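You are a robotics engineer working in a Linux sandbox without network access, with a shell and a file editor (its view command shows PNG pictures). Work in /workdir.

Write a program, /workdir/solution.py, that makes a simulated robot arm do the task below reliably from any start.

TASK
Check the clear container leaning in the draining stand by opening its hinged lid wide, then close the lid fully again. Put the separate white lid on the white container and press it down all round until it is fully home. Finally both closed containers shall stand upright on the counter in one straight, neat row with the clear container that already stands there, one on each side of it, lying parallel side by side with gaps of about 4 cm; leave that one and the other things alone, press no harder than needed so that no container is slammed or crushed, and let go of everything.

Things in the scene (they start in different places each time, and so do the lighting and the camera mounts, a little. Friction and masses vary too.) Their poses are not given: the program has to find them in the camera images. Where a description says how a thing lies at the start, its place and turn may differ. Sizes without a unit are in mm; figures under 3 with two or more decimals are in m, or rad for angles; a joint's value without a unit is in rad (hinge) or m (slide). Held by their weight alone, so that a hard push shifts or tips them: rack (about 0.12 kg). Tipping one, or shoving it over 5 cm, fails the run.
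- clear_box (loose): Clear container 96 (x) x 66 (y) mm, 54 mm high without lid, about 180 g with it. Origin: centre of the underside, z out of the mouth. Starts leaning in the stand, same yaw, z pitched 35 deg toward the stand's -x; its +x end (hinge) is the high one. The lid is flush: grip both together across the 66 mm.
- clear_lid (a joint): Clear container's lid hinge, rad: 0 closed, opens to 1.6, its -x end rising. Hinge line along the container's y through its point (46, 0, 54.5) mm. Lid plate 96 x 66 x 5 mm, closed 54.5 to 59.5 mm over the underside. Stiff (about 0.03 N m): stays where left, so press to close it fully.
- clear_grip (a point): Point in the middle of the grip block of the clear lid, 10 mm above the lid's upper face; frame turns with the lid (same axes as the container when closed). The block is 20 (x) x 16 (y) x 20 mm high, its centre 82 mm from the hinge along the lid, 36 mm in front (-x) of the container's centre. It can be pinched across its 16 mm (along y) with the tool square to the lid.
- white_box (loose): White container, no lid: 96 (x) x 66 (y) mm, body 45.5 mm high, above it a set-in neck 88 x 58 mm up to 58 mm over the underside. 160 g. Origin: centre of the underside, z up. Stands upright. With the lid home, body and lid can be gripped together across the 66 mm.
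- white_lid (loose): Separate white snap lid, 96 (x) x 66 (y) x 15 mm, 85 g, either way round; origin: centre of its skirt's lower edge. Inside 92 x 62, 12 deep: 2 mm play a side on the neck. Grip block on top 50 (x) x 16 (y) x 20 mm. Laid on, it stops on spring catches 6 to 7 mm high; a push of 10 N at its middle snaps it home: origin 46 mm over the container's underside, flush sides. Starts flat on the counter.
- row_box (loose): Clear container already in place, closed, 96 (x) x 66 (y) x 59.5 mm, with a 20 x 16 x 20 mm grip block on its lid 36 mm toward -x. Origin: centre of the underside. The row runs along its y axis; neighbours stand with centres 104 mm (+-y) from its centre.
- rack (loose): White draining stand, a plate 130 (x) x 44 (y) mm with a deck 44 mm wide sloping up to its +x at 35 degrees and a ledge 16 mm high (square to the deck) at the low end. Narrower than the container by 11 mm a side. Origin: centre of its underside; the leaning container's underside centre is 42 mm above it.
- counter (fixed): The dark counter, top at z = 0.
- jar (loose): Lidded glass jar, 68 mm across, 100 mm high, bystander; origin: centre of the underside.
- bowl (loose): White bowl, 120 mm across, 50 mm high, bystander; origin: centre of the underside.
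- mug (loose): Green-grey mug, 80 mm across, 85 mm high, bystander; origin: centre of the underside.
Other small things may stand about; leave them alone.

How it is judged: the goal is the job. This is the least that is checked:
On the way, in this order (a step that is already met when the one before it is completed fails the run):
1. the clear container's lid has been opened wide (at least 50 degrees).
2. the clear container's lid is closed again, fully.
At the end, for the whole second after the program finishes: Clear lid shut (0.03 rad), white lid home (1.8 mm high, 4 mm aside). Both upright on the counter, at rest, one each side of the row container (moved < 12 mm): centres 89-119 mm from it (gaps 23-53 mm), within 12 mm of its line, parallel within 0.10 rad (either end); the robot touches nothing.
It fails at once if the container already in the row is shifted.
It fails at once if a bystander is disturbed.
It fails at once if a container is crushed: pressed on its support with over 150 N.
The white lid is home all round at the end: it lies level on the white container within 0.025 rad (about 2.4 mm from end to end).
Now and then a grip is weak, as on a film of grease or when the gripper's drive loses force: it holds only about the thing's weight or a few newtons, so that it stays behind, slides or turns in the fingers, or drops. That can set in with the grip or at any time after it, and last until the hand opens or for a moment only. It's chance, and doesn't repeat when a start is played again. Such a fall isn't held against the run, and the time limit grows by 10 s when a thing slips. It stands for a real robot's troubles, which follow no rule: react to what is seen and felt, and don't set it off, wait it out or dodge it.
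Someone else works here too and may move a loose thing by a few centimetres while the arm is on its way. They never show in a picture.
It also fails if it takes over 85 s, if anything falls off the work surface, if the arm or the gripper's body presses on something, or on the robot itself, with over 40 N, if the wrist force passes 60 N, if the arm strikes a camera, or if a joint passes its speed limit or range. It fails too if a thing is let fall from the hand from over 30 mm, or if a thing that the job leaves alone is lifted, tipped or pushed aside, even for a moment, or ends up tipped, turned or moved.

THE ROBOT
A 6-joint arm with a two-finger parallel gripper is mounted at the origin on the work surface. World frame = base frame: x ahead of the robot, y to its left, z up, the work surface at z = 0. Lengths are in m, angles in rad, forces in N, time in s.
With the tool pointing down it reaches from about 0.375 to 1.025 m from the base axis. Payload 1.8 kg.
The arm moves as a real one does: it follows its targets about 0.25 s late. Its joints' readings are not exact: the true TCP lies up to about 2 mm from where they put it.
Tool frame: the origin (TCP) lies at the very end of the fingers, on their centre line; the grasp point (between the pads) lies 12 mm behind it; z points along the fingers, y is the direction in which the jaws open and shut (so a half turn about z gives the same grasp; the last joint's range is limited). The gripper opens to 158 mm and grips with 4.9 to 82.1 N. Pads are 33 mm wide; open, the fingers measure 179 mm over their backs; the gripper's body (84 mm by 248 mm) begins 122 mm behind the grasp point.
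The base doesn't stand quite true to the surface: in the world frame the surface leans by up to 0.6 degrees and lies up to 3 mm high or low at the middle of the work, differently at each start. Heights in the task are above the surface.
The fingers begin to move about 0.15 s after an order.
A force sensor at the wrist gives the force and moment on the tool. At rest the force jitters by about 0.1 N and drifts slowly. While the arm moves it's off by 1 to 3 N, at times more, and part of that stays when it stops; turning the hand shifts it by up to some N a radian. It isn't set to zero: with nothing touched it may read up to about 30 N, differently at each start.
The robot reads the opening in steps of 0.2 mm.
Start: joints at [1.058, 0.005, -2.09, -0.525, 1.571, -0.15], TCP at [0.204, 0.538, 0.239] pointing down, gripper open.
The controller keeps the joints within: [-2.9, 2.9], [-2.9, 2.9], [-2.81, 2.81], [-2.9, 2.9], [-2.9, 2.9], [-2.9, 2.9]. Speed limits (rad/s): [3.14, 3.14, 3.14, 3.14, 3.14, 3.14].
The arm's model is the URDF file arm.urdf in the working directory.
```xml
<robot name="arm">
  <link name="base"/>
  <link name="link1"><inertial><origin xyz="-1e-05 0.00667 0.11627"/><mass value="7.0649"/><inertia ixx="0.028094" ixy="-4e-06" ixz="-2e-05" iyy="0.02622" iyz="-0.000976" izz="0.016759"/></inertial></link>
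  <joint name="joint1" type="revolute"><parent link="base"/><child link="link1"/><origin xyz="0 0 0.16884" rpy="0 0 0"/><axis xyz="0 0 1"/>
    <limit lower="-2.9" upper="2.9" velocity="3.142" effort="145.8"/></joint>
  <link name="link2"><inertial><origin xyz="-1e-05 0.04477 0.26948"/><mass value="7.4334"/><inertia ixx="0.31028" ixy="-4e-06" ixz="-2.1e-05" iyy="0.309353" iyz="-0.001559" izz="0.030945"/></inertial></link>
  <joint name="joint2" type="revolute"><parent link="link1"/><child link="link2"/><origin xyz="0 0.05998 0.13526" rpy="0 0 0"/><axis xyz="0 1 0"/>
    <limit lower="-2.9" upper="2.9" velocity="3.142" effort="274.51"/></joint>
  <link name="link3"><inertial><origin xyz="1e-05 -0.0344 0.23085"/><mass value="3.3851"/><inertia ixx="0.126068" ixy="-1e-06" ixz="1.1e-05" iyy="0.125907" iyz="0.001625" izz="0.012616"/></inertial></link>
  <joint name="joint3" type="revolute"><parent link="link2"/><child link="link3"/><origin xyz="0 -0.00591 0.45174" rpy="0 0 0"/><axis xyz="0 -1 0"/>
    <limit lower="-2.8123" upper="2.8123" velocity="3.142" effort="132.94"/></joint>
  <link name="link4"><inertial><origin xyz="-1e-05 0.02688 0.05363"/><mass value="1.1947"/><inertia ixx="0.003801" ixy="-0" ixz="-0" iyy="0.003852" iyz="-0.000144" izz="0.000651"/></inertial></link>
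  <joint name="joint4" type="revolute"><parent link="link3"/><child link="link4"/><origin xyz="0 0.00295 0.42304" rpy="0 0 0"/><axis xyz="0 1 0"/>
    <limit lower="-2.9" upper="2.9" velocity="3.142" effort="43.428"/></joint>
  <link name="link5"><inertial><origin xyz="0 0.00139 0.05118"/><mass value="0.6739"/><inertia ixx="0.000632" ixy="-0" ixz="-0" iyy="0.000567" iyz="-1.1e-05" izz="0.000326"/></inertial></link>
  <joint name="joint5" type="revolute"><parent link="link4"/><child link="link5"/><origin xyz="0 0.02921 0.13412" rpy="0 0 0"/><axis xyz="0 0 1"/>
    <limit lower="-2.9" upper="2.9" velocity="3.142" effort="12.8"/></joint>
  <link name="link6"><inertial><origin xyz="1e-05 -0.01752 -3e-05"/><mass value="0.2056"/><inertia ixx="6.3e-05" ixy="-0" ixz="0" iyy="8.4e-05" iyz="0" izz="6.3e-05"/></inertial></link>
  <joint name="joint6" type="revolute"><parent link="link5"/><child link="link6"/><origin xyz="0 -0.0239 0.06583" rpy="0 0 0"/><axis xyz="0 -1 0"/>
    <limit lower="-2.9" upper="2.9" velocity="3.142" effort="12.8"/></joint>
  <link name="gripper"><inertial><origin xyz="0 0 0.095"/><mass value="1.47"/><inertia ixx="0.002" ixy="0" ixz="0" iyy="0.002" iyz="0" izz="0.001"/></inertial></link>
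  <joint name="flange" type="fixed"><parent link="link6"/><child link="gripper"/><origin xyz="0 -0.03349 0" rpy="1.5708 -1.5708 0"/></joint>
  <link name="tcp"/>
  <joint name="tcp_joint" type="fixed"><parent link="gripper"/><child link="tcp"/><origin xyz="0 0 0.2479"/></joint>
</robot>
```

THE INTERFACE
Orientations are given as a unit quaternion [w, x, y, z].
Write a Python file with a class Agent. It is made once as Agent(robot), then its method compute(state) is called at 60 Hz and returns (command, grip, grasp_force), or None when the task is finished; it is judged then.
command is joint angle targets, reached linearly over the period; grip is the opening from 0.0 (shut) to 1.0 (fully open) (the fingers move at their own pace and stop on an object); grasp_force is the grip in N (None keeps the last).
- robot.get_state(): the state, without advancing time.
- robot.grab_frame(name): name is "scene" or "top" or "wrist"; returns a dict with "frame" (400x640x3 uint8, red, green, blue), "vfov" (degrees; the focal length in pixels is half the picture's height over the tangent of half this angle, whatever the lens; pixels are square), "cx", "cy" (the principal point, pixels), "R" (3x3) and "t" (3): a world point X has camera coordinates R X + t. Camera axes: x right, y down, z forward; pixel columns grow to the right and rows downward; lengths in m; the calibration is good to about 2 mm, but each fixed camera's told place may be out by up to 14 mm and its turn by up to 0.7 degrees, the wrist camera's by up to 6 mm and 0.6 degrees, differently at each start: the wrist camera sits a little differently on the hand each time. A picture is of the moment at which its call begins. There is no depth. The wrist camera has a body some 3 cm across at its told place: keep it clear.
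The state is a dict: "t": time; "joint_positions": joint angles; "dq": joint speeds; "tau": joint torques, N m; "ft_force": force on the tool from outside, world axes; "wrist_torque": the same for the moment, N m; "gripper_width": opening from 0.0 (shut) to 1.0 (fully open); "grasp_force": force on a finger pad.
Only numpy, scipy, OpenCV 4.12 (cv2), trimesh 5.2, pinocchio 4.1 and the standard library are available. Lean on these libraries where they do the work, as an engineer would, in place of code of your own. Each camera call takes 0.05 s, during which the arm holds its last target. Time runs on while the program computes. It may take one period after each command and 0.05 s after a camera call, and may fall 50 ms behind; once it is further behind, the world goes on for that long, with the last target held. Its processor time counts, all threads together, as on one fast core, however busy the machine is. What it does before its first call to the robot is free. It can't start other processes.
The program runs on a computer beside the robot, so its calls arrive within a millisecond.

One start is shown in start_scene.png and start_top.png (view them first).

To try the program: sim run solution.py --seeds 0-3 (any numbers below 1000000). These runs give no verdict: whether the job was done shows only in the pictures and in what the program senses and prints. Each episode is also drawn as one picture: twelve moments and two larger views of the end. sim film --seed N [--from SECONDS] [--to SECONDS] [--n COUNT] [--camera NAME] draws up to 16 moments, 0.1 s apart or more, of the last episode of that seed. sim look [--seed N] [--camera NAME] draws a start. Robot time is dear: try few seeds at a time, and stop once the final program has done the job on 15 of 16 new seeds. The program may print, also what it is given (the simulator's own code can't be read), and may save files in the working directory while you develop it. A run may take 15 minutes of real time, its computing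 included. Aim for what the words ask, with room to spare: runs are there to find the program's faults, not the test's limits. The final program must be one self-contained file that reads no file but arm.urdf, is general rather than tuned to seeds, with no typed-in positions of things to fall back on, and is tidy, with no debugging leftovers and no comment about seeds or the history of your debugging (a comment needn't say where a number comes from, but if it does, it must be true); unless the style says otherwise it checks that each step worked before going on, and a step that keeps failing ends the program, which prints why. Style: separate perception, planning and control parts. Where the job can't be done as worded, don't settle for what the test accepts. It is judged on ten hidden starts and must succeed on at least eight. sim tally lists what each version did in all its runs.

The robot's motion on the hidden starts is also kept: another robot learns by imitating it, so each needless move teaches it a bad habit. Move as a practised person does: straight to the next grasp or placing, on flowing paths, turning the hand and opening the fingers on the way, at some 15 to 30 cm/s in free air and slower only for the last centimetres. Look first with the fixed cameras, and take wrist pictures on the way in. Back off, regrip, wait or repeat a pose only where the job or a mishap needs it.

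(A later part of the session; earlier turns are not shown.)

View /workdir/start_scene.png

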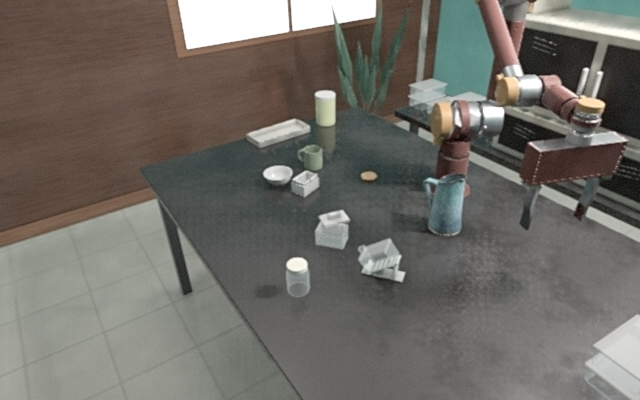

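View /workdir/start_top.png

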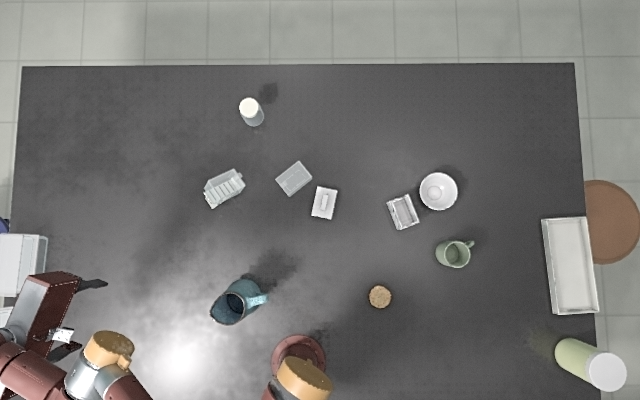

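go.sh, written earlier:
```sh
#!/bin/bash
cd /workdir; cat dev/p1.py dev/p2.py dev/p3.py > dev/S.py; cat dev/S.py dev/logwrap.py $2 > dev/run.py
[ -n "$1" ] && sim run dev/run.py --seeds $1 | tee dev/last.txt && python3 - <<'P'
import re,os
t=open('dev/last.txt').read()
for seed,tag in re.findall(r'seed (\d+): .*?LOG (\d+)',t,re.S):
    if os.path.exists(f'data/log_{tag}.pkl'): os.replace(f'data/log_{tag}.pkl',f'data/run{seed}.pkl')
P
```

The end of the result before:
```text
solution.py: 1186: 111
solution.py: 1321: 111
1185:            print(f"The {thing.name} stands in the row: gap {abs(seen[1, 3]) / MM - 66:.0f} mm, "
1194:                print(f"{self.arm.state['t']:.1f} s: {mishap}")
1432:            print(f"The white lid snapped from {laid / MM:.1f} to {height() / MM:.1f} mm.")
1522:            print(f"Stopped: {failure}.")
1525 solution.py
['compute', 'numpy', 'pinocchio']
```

```bash
cd /workdir && wc -l dev/p?.py dev/p?_dbg.py; grep -o "def [a-z_A-Z]*" solution.py | sort | uniq -d; sed -n '1183,1187p;1319,1323p' solution.py; sed -n '1150,1182p' solution.py
```

```text
   349 dev/p1.py
   431 dev/p2.py
   745 dev/p3.py
   432 dev/p2_dbg.py
   741 dev/p3_dbg.py
  2698 total
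def __init__
def find
def release
def take
        for thing in things:
            seen = inverse(self.world.row.pose) @ thing.pose
            print(f"The {thing.name} stands in the row: gap {abs(seen[1, 3]) / MM - 66:.0f} mm, "
                  f"{abs(seen[0, 3]) / MM:.0f} mm off line, turned {abs(wrap(heading(seen), np.pi)):.2f} rad.")

        if any(other.held for other in world.present()):
            self.rise(0.14)
            arm.shift(np.r_[-0.09 * arm.tool[:2, 0], 0, 0, 0, 0], 0.8, arm.time_left / 2)    # load out of view
        else:
            if self.width is not None and arm.opening > 0.008:
    def __init__(self, robot, arm):
        self.robot, self.arm, self.world = robot, arm, World()
        self.width = None       # jaw opening to expect while something is gripped
        self.opened = False     # the clear lid has been seen wide open
        self.wary = False       # the next goal is in doubt, so the hand comes down on it slowly
        self.ahead = 0.0        # s by which the next command shall run ahead

    def run(self):
        world = self.world
        top, scene = self.picture("top"), self.picture("scene")
        world.calibrate_wrist(self.picture())
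        world.survey(top, scene)
        yield
        yield from self.attempt(self.check_clear_lid)

        side, clear_first = self.choose_sides()
        sides = {world.box: -side, world.clear: side}
        if clear_first:
            yield from self.attempt(self.put_in_row, world.clear, side)
        if not (yield from self.attempt(self.close_white)):
            yield from self.attempt(self.push_white_home)
        for _ in range(self.TRIES):
            for thing, side in sides.items():
                if not in_row(world, thing, side):
                    yield from self.attempt(self.put_in_row, thing, side)
            yield from self.withdraw_and_look()
            if world.lid_angle > 0:
                yield from self.attempt(self.check_clear_lid)
            elif all(in_row(world, thing, side) for thing, side in sides.items()):
                return self.report(sides)
        raise Failure("the containers do not stay closed and in the row")

    def report(self, things):
```

```bash
cd /workdir && python3 - <<'P'
q=open('dev/p3.py').read()
q=q.replace('''            print(f"The {thing.name} stands in the row: gap {abs(seen[1, 3]) / MM - 66:.0f} mm, "
                  f"{abs(seen[0, 3]) / MM:.0f} mm off line, turned {abs(wrap(heading(seen), np.pi)):.2f} rad.")
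''','''            off_line, pitch = np.abs(seen[:2, 3]) / MM
            print(f"The {thing.name} stands in the row: gap {pitch - 66:.0f} mm, {off_line:.0f} mm off line, "
                  f"turned {abs(wrap(heading(seen), np.pi)):.2f} rad.")
''')
q=q.replace('''            self.rise(0.14)
            arm.shift(np.r_[-0.09 * arm.tool[:2, 0], 0, 0, 0, 0], 0.8, arm.time_left / 2)    # load out of view
''','''            self.rise(0.14)     # and step aside, so that the load does not hide the thing
            arm.shift(np.r_[-0.09 * arm.tool[:2, 0], 0, 0, 0, 0], 0.8, arm.time_left / 2)
''')
open('dev/p3.py','w').write(q)
P
cat dev/p1.py dev/p2.py dev/p3.py > solution.py; awk 'length>110' solution.py; sim run solution.py --seeds 100-103
```

```text
seed 100: ran (28.5 s, 0.48 s of it while the program computed)
  peaks (forces smoothed over 0.04 s; joint_speed as a share of its limit): {'wrist_N': 18.36, 'joint_speed': 0.44}
  printed:
    The white lid snapped from 50.8 to 45.1 mm.
    The white container stands in the row: gap 37 mm, 1 mm off line, turned 0.00 rad.
    The clear container stands in the row: gap 39 mm, 0 mm off line, turned 0.00 rad.
seed 101: ran (28.95 s, 0.5 s of it while the program computed)
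  peaks (forces smoothed over 0.04 s; joint_speed as a share of its limit): {'wrist_N': 16.48, 'joint_speed': 0.59}
  printed:
    The white lid snapped from 51.0 to 45.2 mm.
    The white container stands in the row: gap 36 mm, 0 mm off line, turned 0.00 rad.
    The clear container stands in the row: gap 40 mm, 1 mm off line, turned 0.00 rad.
seed 102: ran (31.28 s, 0.53 s of it while the program computed)
  peaks (forces smoothed over 0.04 s; joint_speed as a share of its limit): {'wrist_N': 19.03, 'joint_speed': 0.6}; upsets: ['white_box was moved 26 mm at 11.9 s']
  printed:
    18.1 s: the white lid slipped out of the fingers
    The white lid snapped from 51.3 to 45.5 mm.
    The white container stands in the row: gap 36 mm, 0 mm off line, turned 0.00 rad.
    The clear container stands in the row: gap 40 mm, 0 mm off line, turned 0.00 rad.
seed 103: ran (29.53 s, 0.47 s of it while the program computed)
  peaks (forces smoothed over 0.04 s; joint_speed as a share of its limit): {'wrist_N': 16.21, 'joint_speed': 0.67}; upsets: ['white_box was moved 18 mm at 12.8 s']
  printed:
    The white lid snapped from 51.5 to 45.8 mm.
    The white container stands in the row: gap 38 mm, 1 mm off line, turned 0.00 rad.
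    The clear container stands in the row: gap 38 mm, 2 mm off line, turned 0.00 rad.
seed 100 drawn, picture: /workdir/pics/film_97_100.png
seed 101 drawn, picture: /workdir/pics/film_97_101.png
seed 102 drawn, picture: /workdir/pics/film_97_102.png
seed 103 drawn, picture: /workdir/pics/film_97_103.png
4 run
```

View /workdir/pics/film_97_100.png

View /workdir/pics/film_97_102.png

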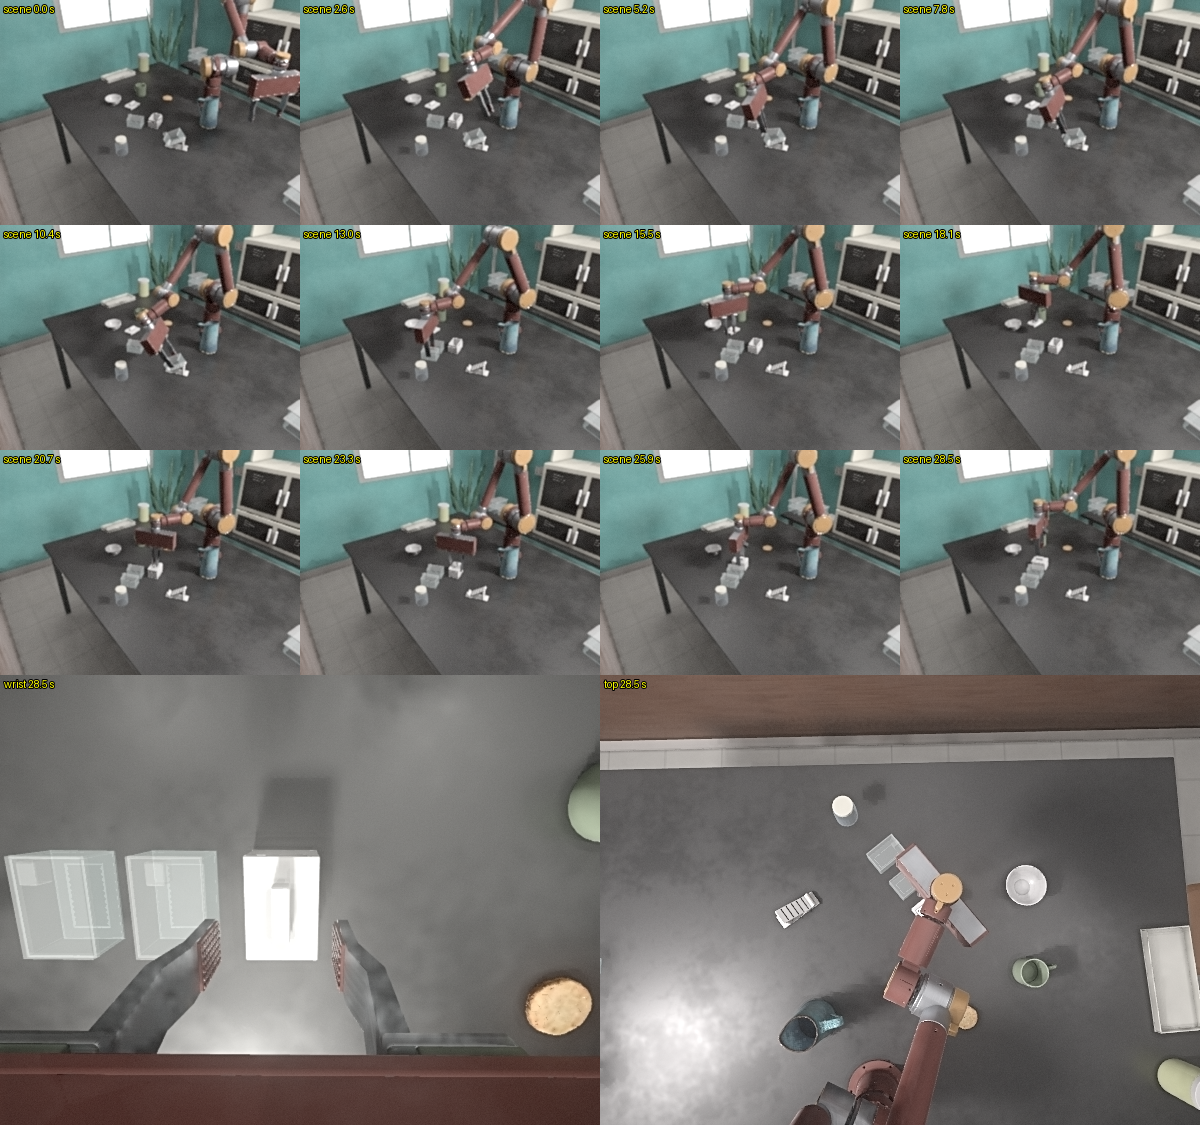

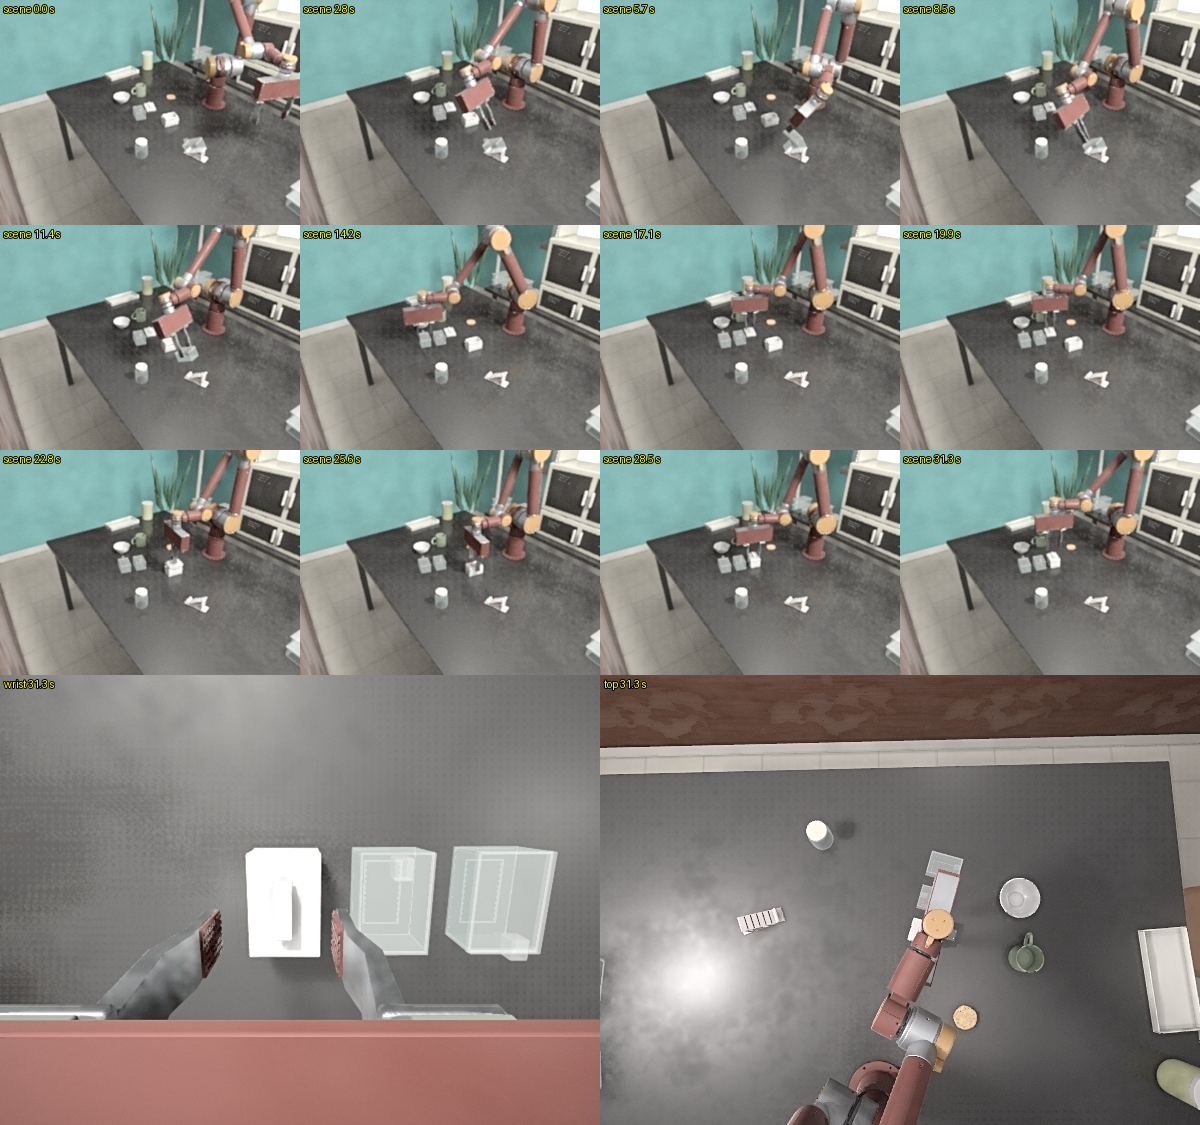

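```bash
cd /workdir && sim run solution.py --seeds 104-109
```

```text
seed 104: ran (27.42 s, 0.5 s of it while the program computed)
  peaks (forces smoothed over 0.04 s; joint_speed as a share of its limit): {'wrist_N': 19.05, 'joint_speed': 0.53}
  printed:
    The white lid snapped from 51.1 to 45.5 mm.
    The white container stands in the row: gap 37 mm, 1 mm off line, turned 0.00 rad.
    The clear container stands in the row: gap 39 mm, 1 mm off line, turned 0.00 rad.
seed 105: ran (31.08 s, 0.63 s of it while the program computed)
  peaks (forces smoothed over 0.04 s; joint_speed as a share of its limit): {'wrist_N': 17.76, 'joint_speed': 0.5}; upsets: ['white_box was moved 29 mm at 11.3 s']
  printed:
    The white lid snapped from 51.1 to 45.3 mm.
    The white container stands in the row: gap 38 mm, 2 mm off line, turned 0.00 rad.
    The clear container stands in the row: gap 38 mm, 2 mm off line, turned 0.00 rad.
seed 106: ran (27.36 s, 0.53 s of it while the program computed)
  peaks (forces smoothed over 0.04 s; joint_speed as a share of its limit): {'wrist_N': 17.05, 'joint_speed': 0.57}
  printed:
    The white lid snapped from 51.2 to 45.6 mm.
    The white container stands in the row: gap 40 mm, 0 mm off line, turned 0.00 rad.
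    The clear container stands in the row: gap 36 mm, 1 mm off line, turned 0.00 rad.
seed 107: ran (29.99 s, 0.47 s of it while the program computed)
  peaks (forces smoothed over 0.04 s; joint_speed as a share of its limit): {'wrist_N': 16.19, 'joint_speed': 0.55}
  printed:
    17.8 s: the white lid slipped out of the fingers
    The white lid snapped from 50.6 to 44.8 mm.
    The white container stands in the row: gap 36 mm, 0 mm off line, turned 0.00 rad.
    The clear container stands in the row: gap 40 mm, 1 mm off line, turned 0.00 rad.
seed 108: ran (29.14 s, 0.56 s of it while the program computed)
  peaks (forces smoothed over 0.04 s; joint_speed as a share of its limit): {'wrist_N': 16.46, 'joint_speed': 0.54}; upsets: ['white_box was moved 27 mm at 17.2 s']
  printed:
    The white lid snapped from 50.9 to 45.1 mm.
    The white container stands in the row: gap 37 mm, 1 mm off line, turned 0.00 rad.
    The clear container stands in the row: gap 34 mm, 7 mm off line, turned 0.00 rad.
seed 109: ran (11.68 s, 0.48 s of it while the program computed)
  peaks (forces smoothed over 0.04 s; joint_speed as a share of its limit): {'wrist_N': 4.77, 'joint_speed': 0.5}
  printed:
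    Stopped: something stands where the clear container should go.
seed 104 drawn, picture: /workdir/pics/film_103_104.png
seed 105 drawn, picture: /workdir/pics/film_103_105.png
seed 106 drawn, picture: /workdir/pics/film_103_106.png
seed 107 drawn, picture: /workdir/pics/film_103_107.png
seed 108 drawn, picture: /workdir/pics/film_103_108.png
seed 109 drawn, picture: /workdir/pics/film_103_109.png
6 run
```

View /workdir/pics/film_103_109.png

View /workdir/pics/film_103_108.png

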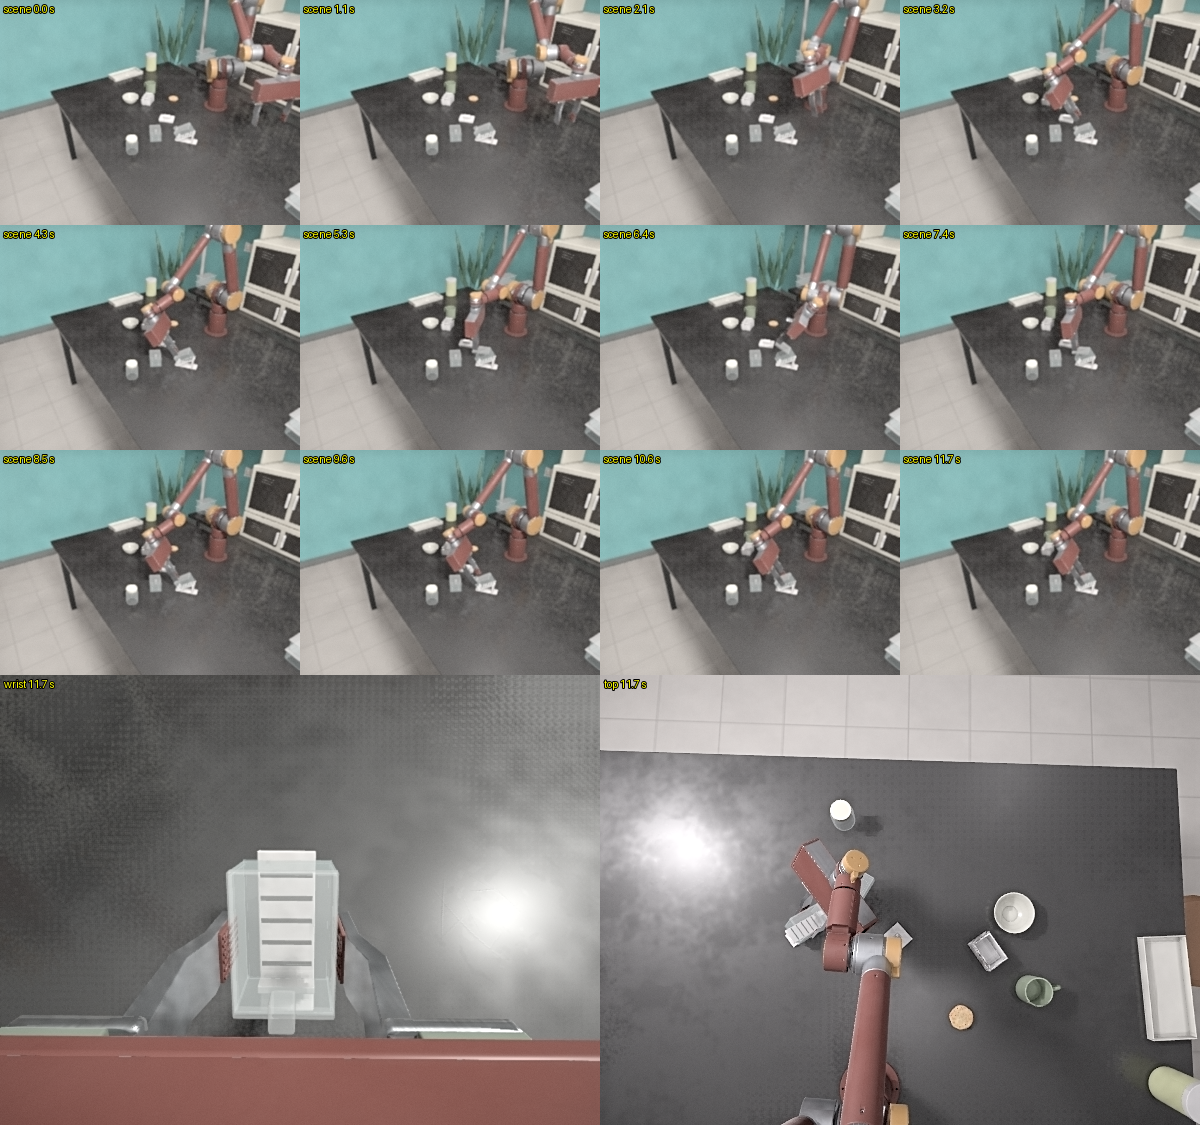

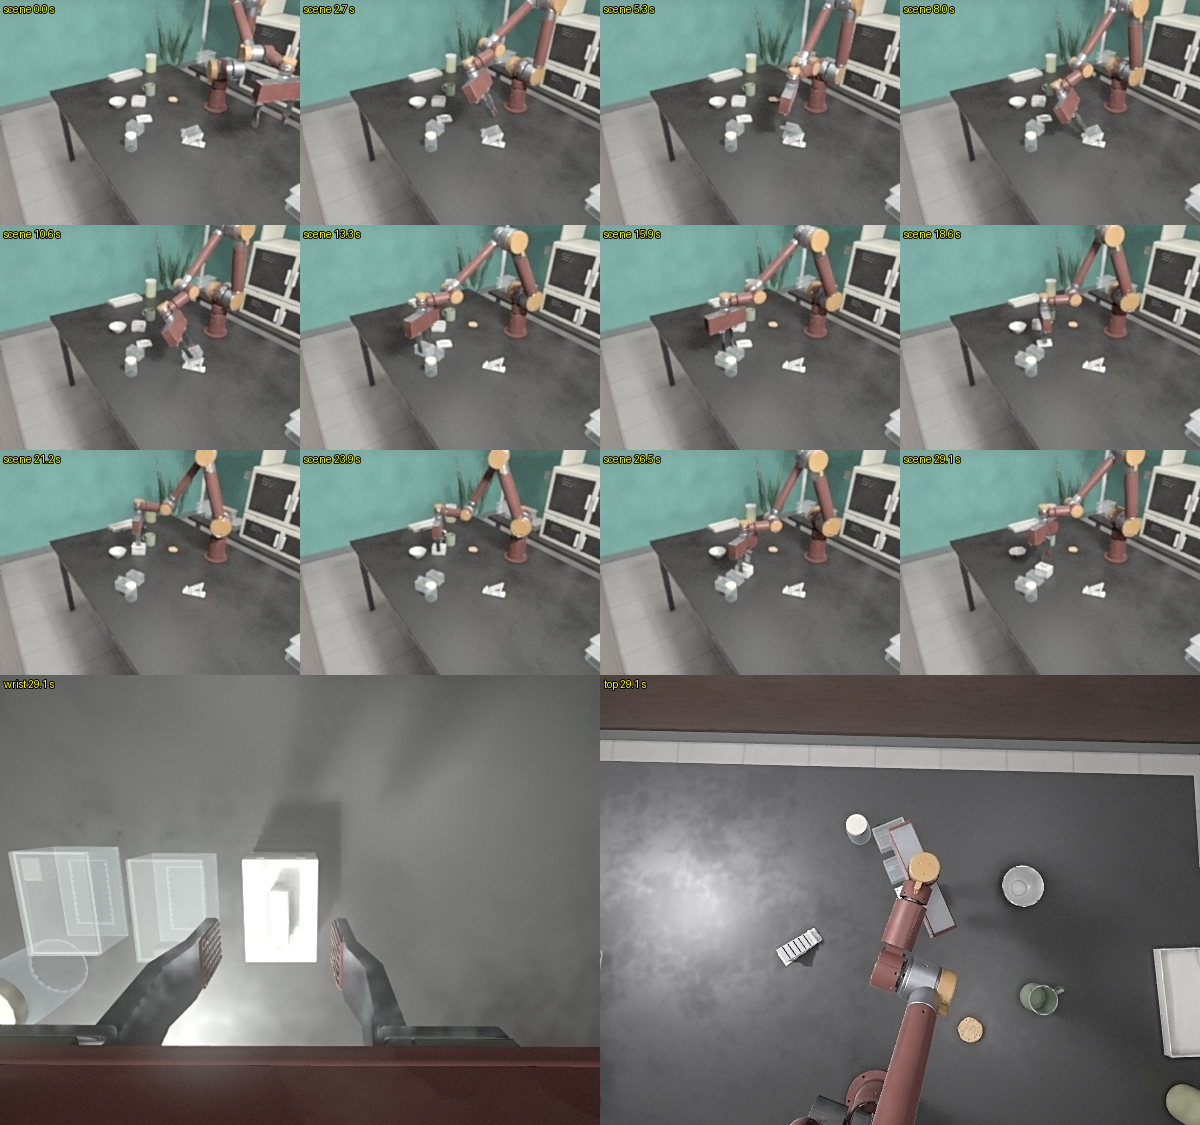

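```bash
cd /workdir && cat dev/t4.py; dev/go.sh 109 | grep -v LOG; python3 - <<'P'
import pickle
L=pickle.load(open('data/run109.pkl','rb')); print([(i,p['name'][0],round(p['st']['t'],1)) for i,p in enumerate(L['pics'])])
P
FULL=1 python3 dev/rep.py 109 pics 3 5; cp pics/m.png pics/a.png; python3 - <<'P'
import pickle,cv2
L=pickle.load(open('/workdir/data/run109.pkl','rb')); f=L['pics'][0]['shot']['frame'][60:320,140:460,::-1]; cv2.imwrite('/workdir/pics/b.png',cv2.resize(f,None,fx=4,fy=4,interpolation=cv2.INTER_CUBIC))
P
```

View /workdir/pics/b.png

```text
import sys,pickle,time,glob; sys.path.insert(0,'dev')
import S; from S import *
from fly import fk
def poly(pose,v): return cv2.convexHull((apply(pose,v)[:,:2]*1e3).astype(np.float32))
def gap(a,b):
    return min(min(-cv2.pointPolygonTest(a,tuple(map(float,p[0])),True) for p in b),min(-cv2.pointPolygonTest(b,tuple(map(float,p[0])),True) for p in a))
for i in range(len(glob.glob('data/s[0-9]*.pkl'))):
    d=pickle.load(open(f'data/s{i}.pkl','rb')); tool=fk(d['state']['joint_positions'])
    w=World(); top,sc=(View(n,d[n],tool,.158,np.zeros(6)) for n in ('top','scene')); w.survey(top,sc)
    o=f'{i} '
    for s in (-1,1):
        P=poly(w.row.pose@frame((0,s*.104,0)),ROW_BOX.vertices)
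        o+='slot '+str([(t.name,int(g)) for t in w.present() if t is not w.row and (g:=gap(P,poly(t.pose,t.shape.vertices)))<35])
    for b in (w.box,w.lid):
        P=poly(b.pose,cuboid(33,66 if b is w.box else 16,1))
        o+=' fingers@'+b.name+str([(t.name,int(g)) for t in w.present() if t is not b and (g:=gap(P,poly(t.pose,t.shape.vertices)))<45])
    print(o)
seed 109: ran (11.68 s, 0.48 s of it while the program computed)
  peaks (forces smoothed over 0.04 s; joint_speed as a share of its limit): {'wrist_N': 4.77, 'joint_speed': 0.5}
  printed:
    Stopped: something stands where the clear container should go.
seed 109 drawn, picture: /workdir/pics/film_104_109.png
1 run
[(0, 't', 0.0), (1, 's', 0.1), (2, 'w', 0.1), (3, 'w', 1.2), (4, 'w', 1.8), (5, 'w', 2.3), (6, 'w', 2.6), (7, 'w', 2.9), (8, 'w', 3.3), (9, 'w', 3.6), (10, 'w', 6.2), (11, 'w', 9.3)]
```

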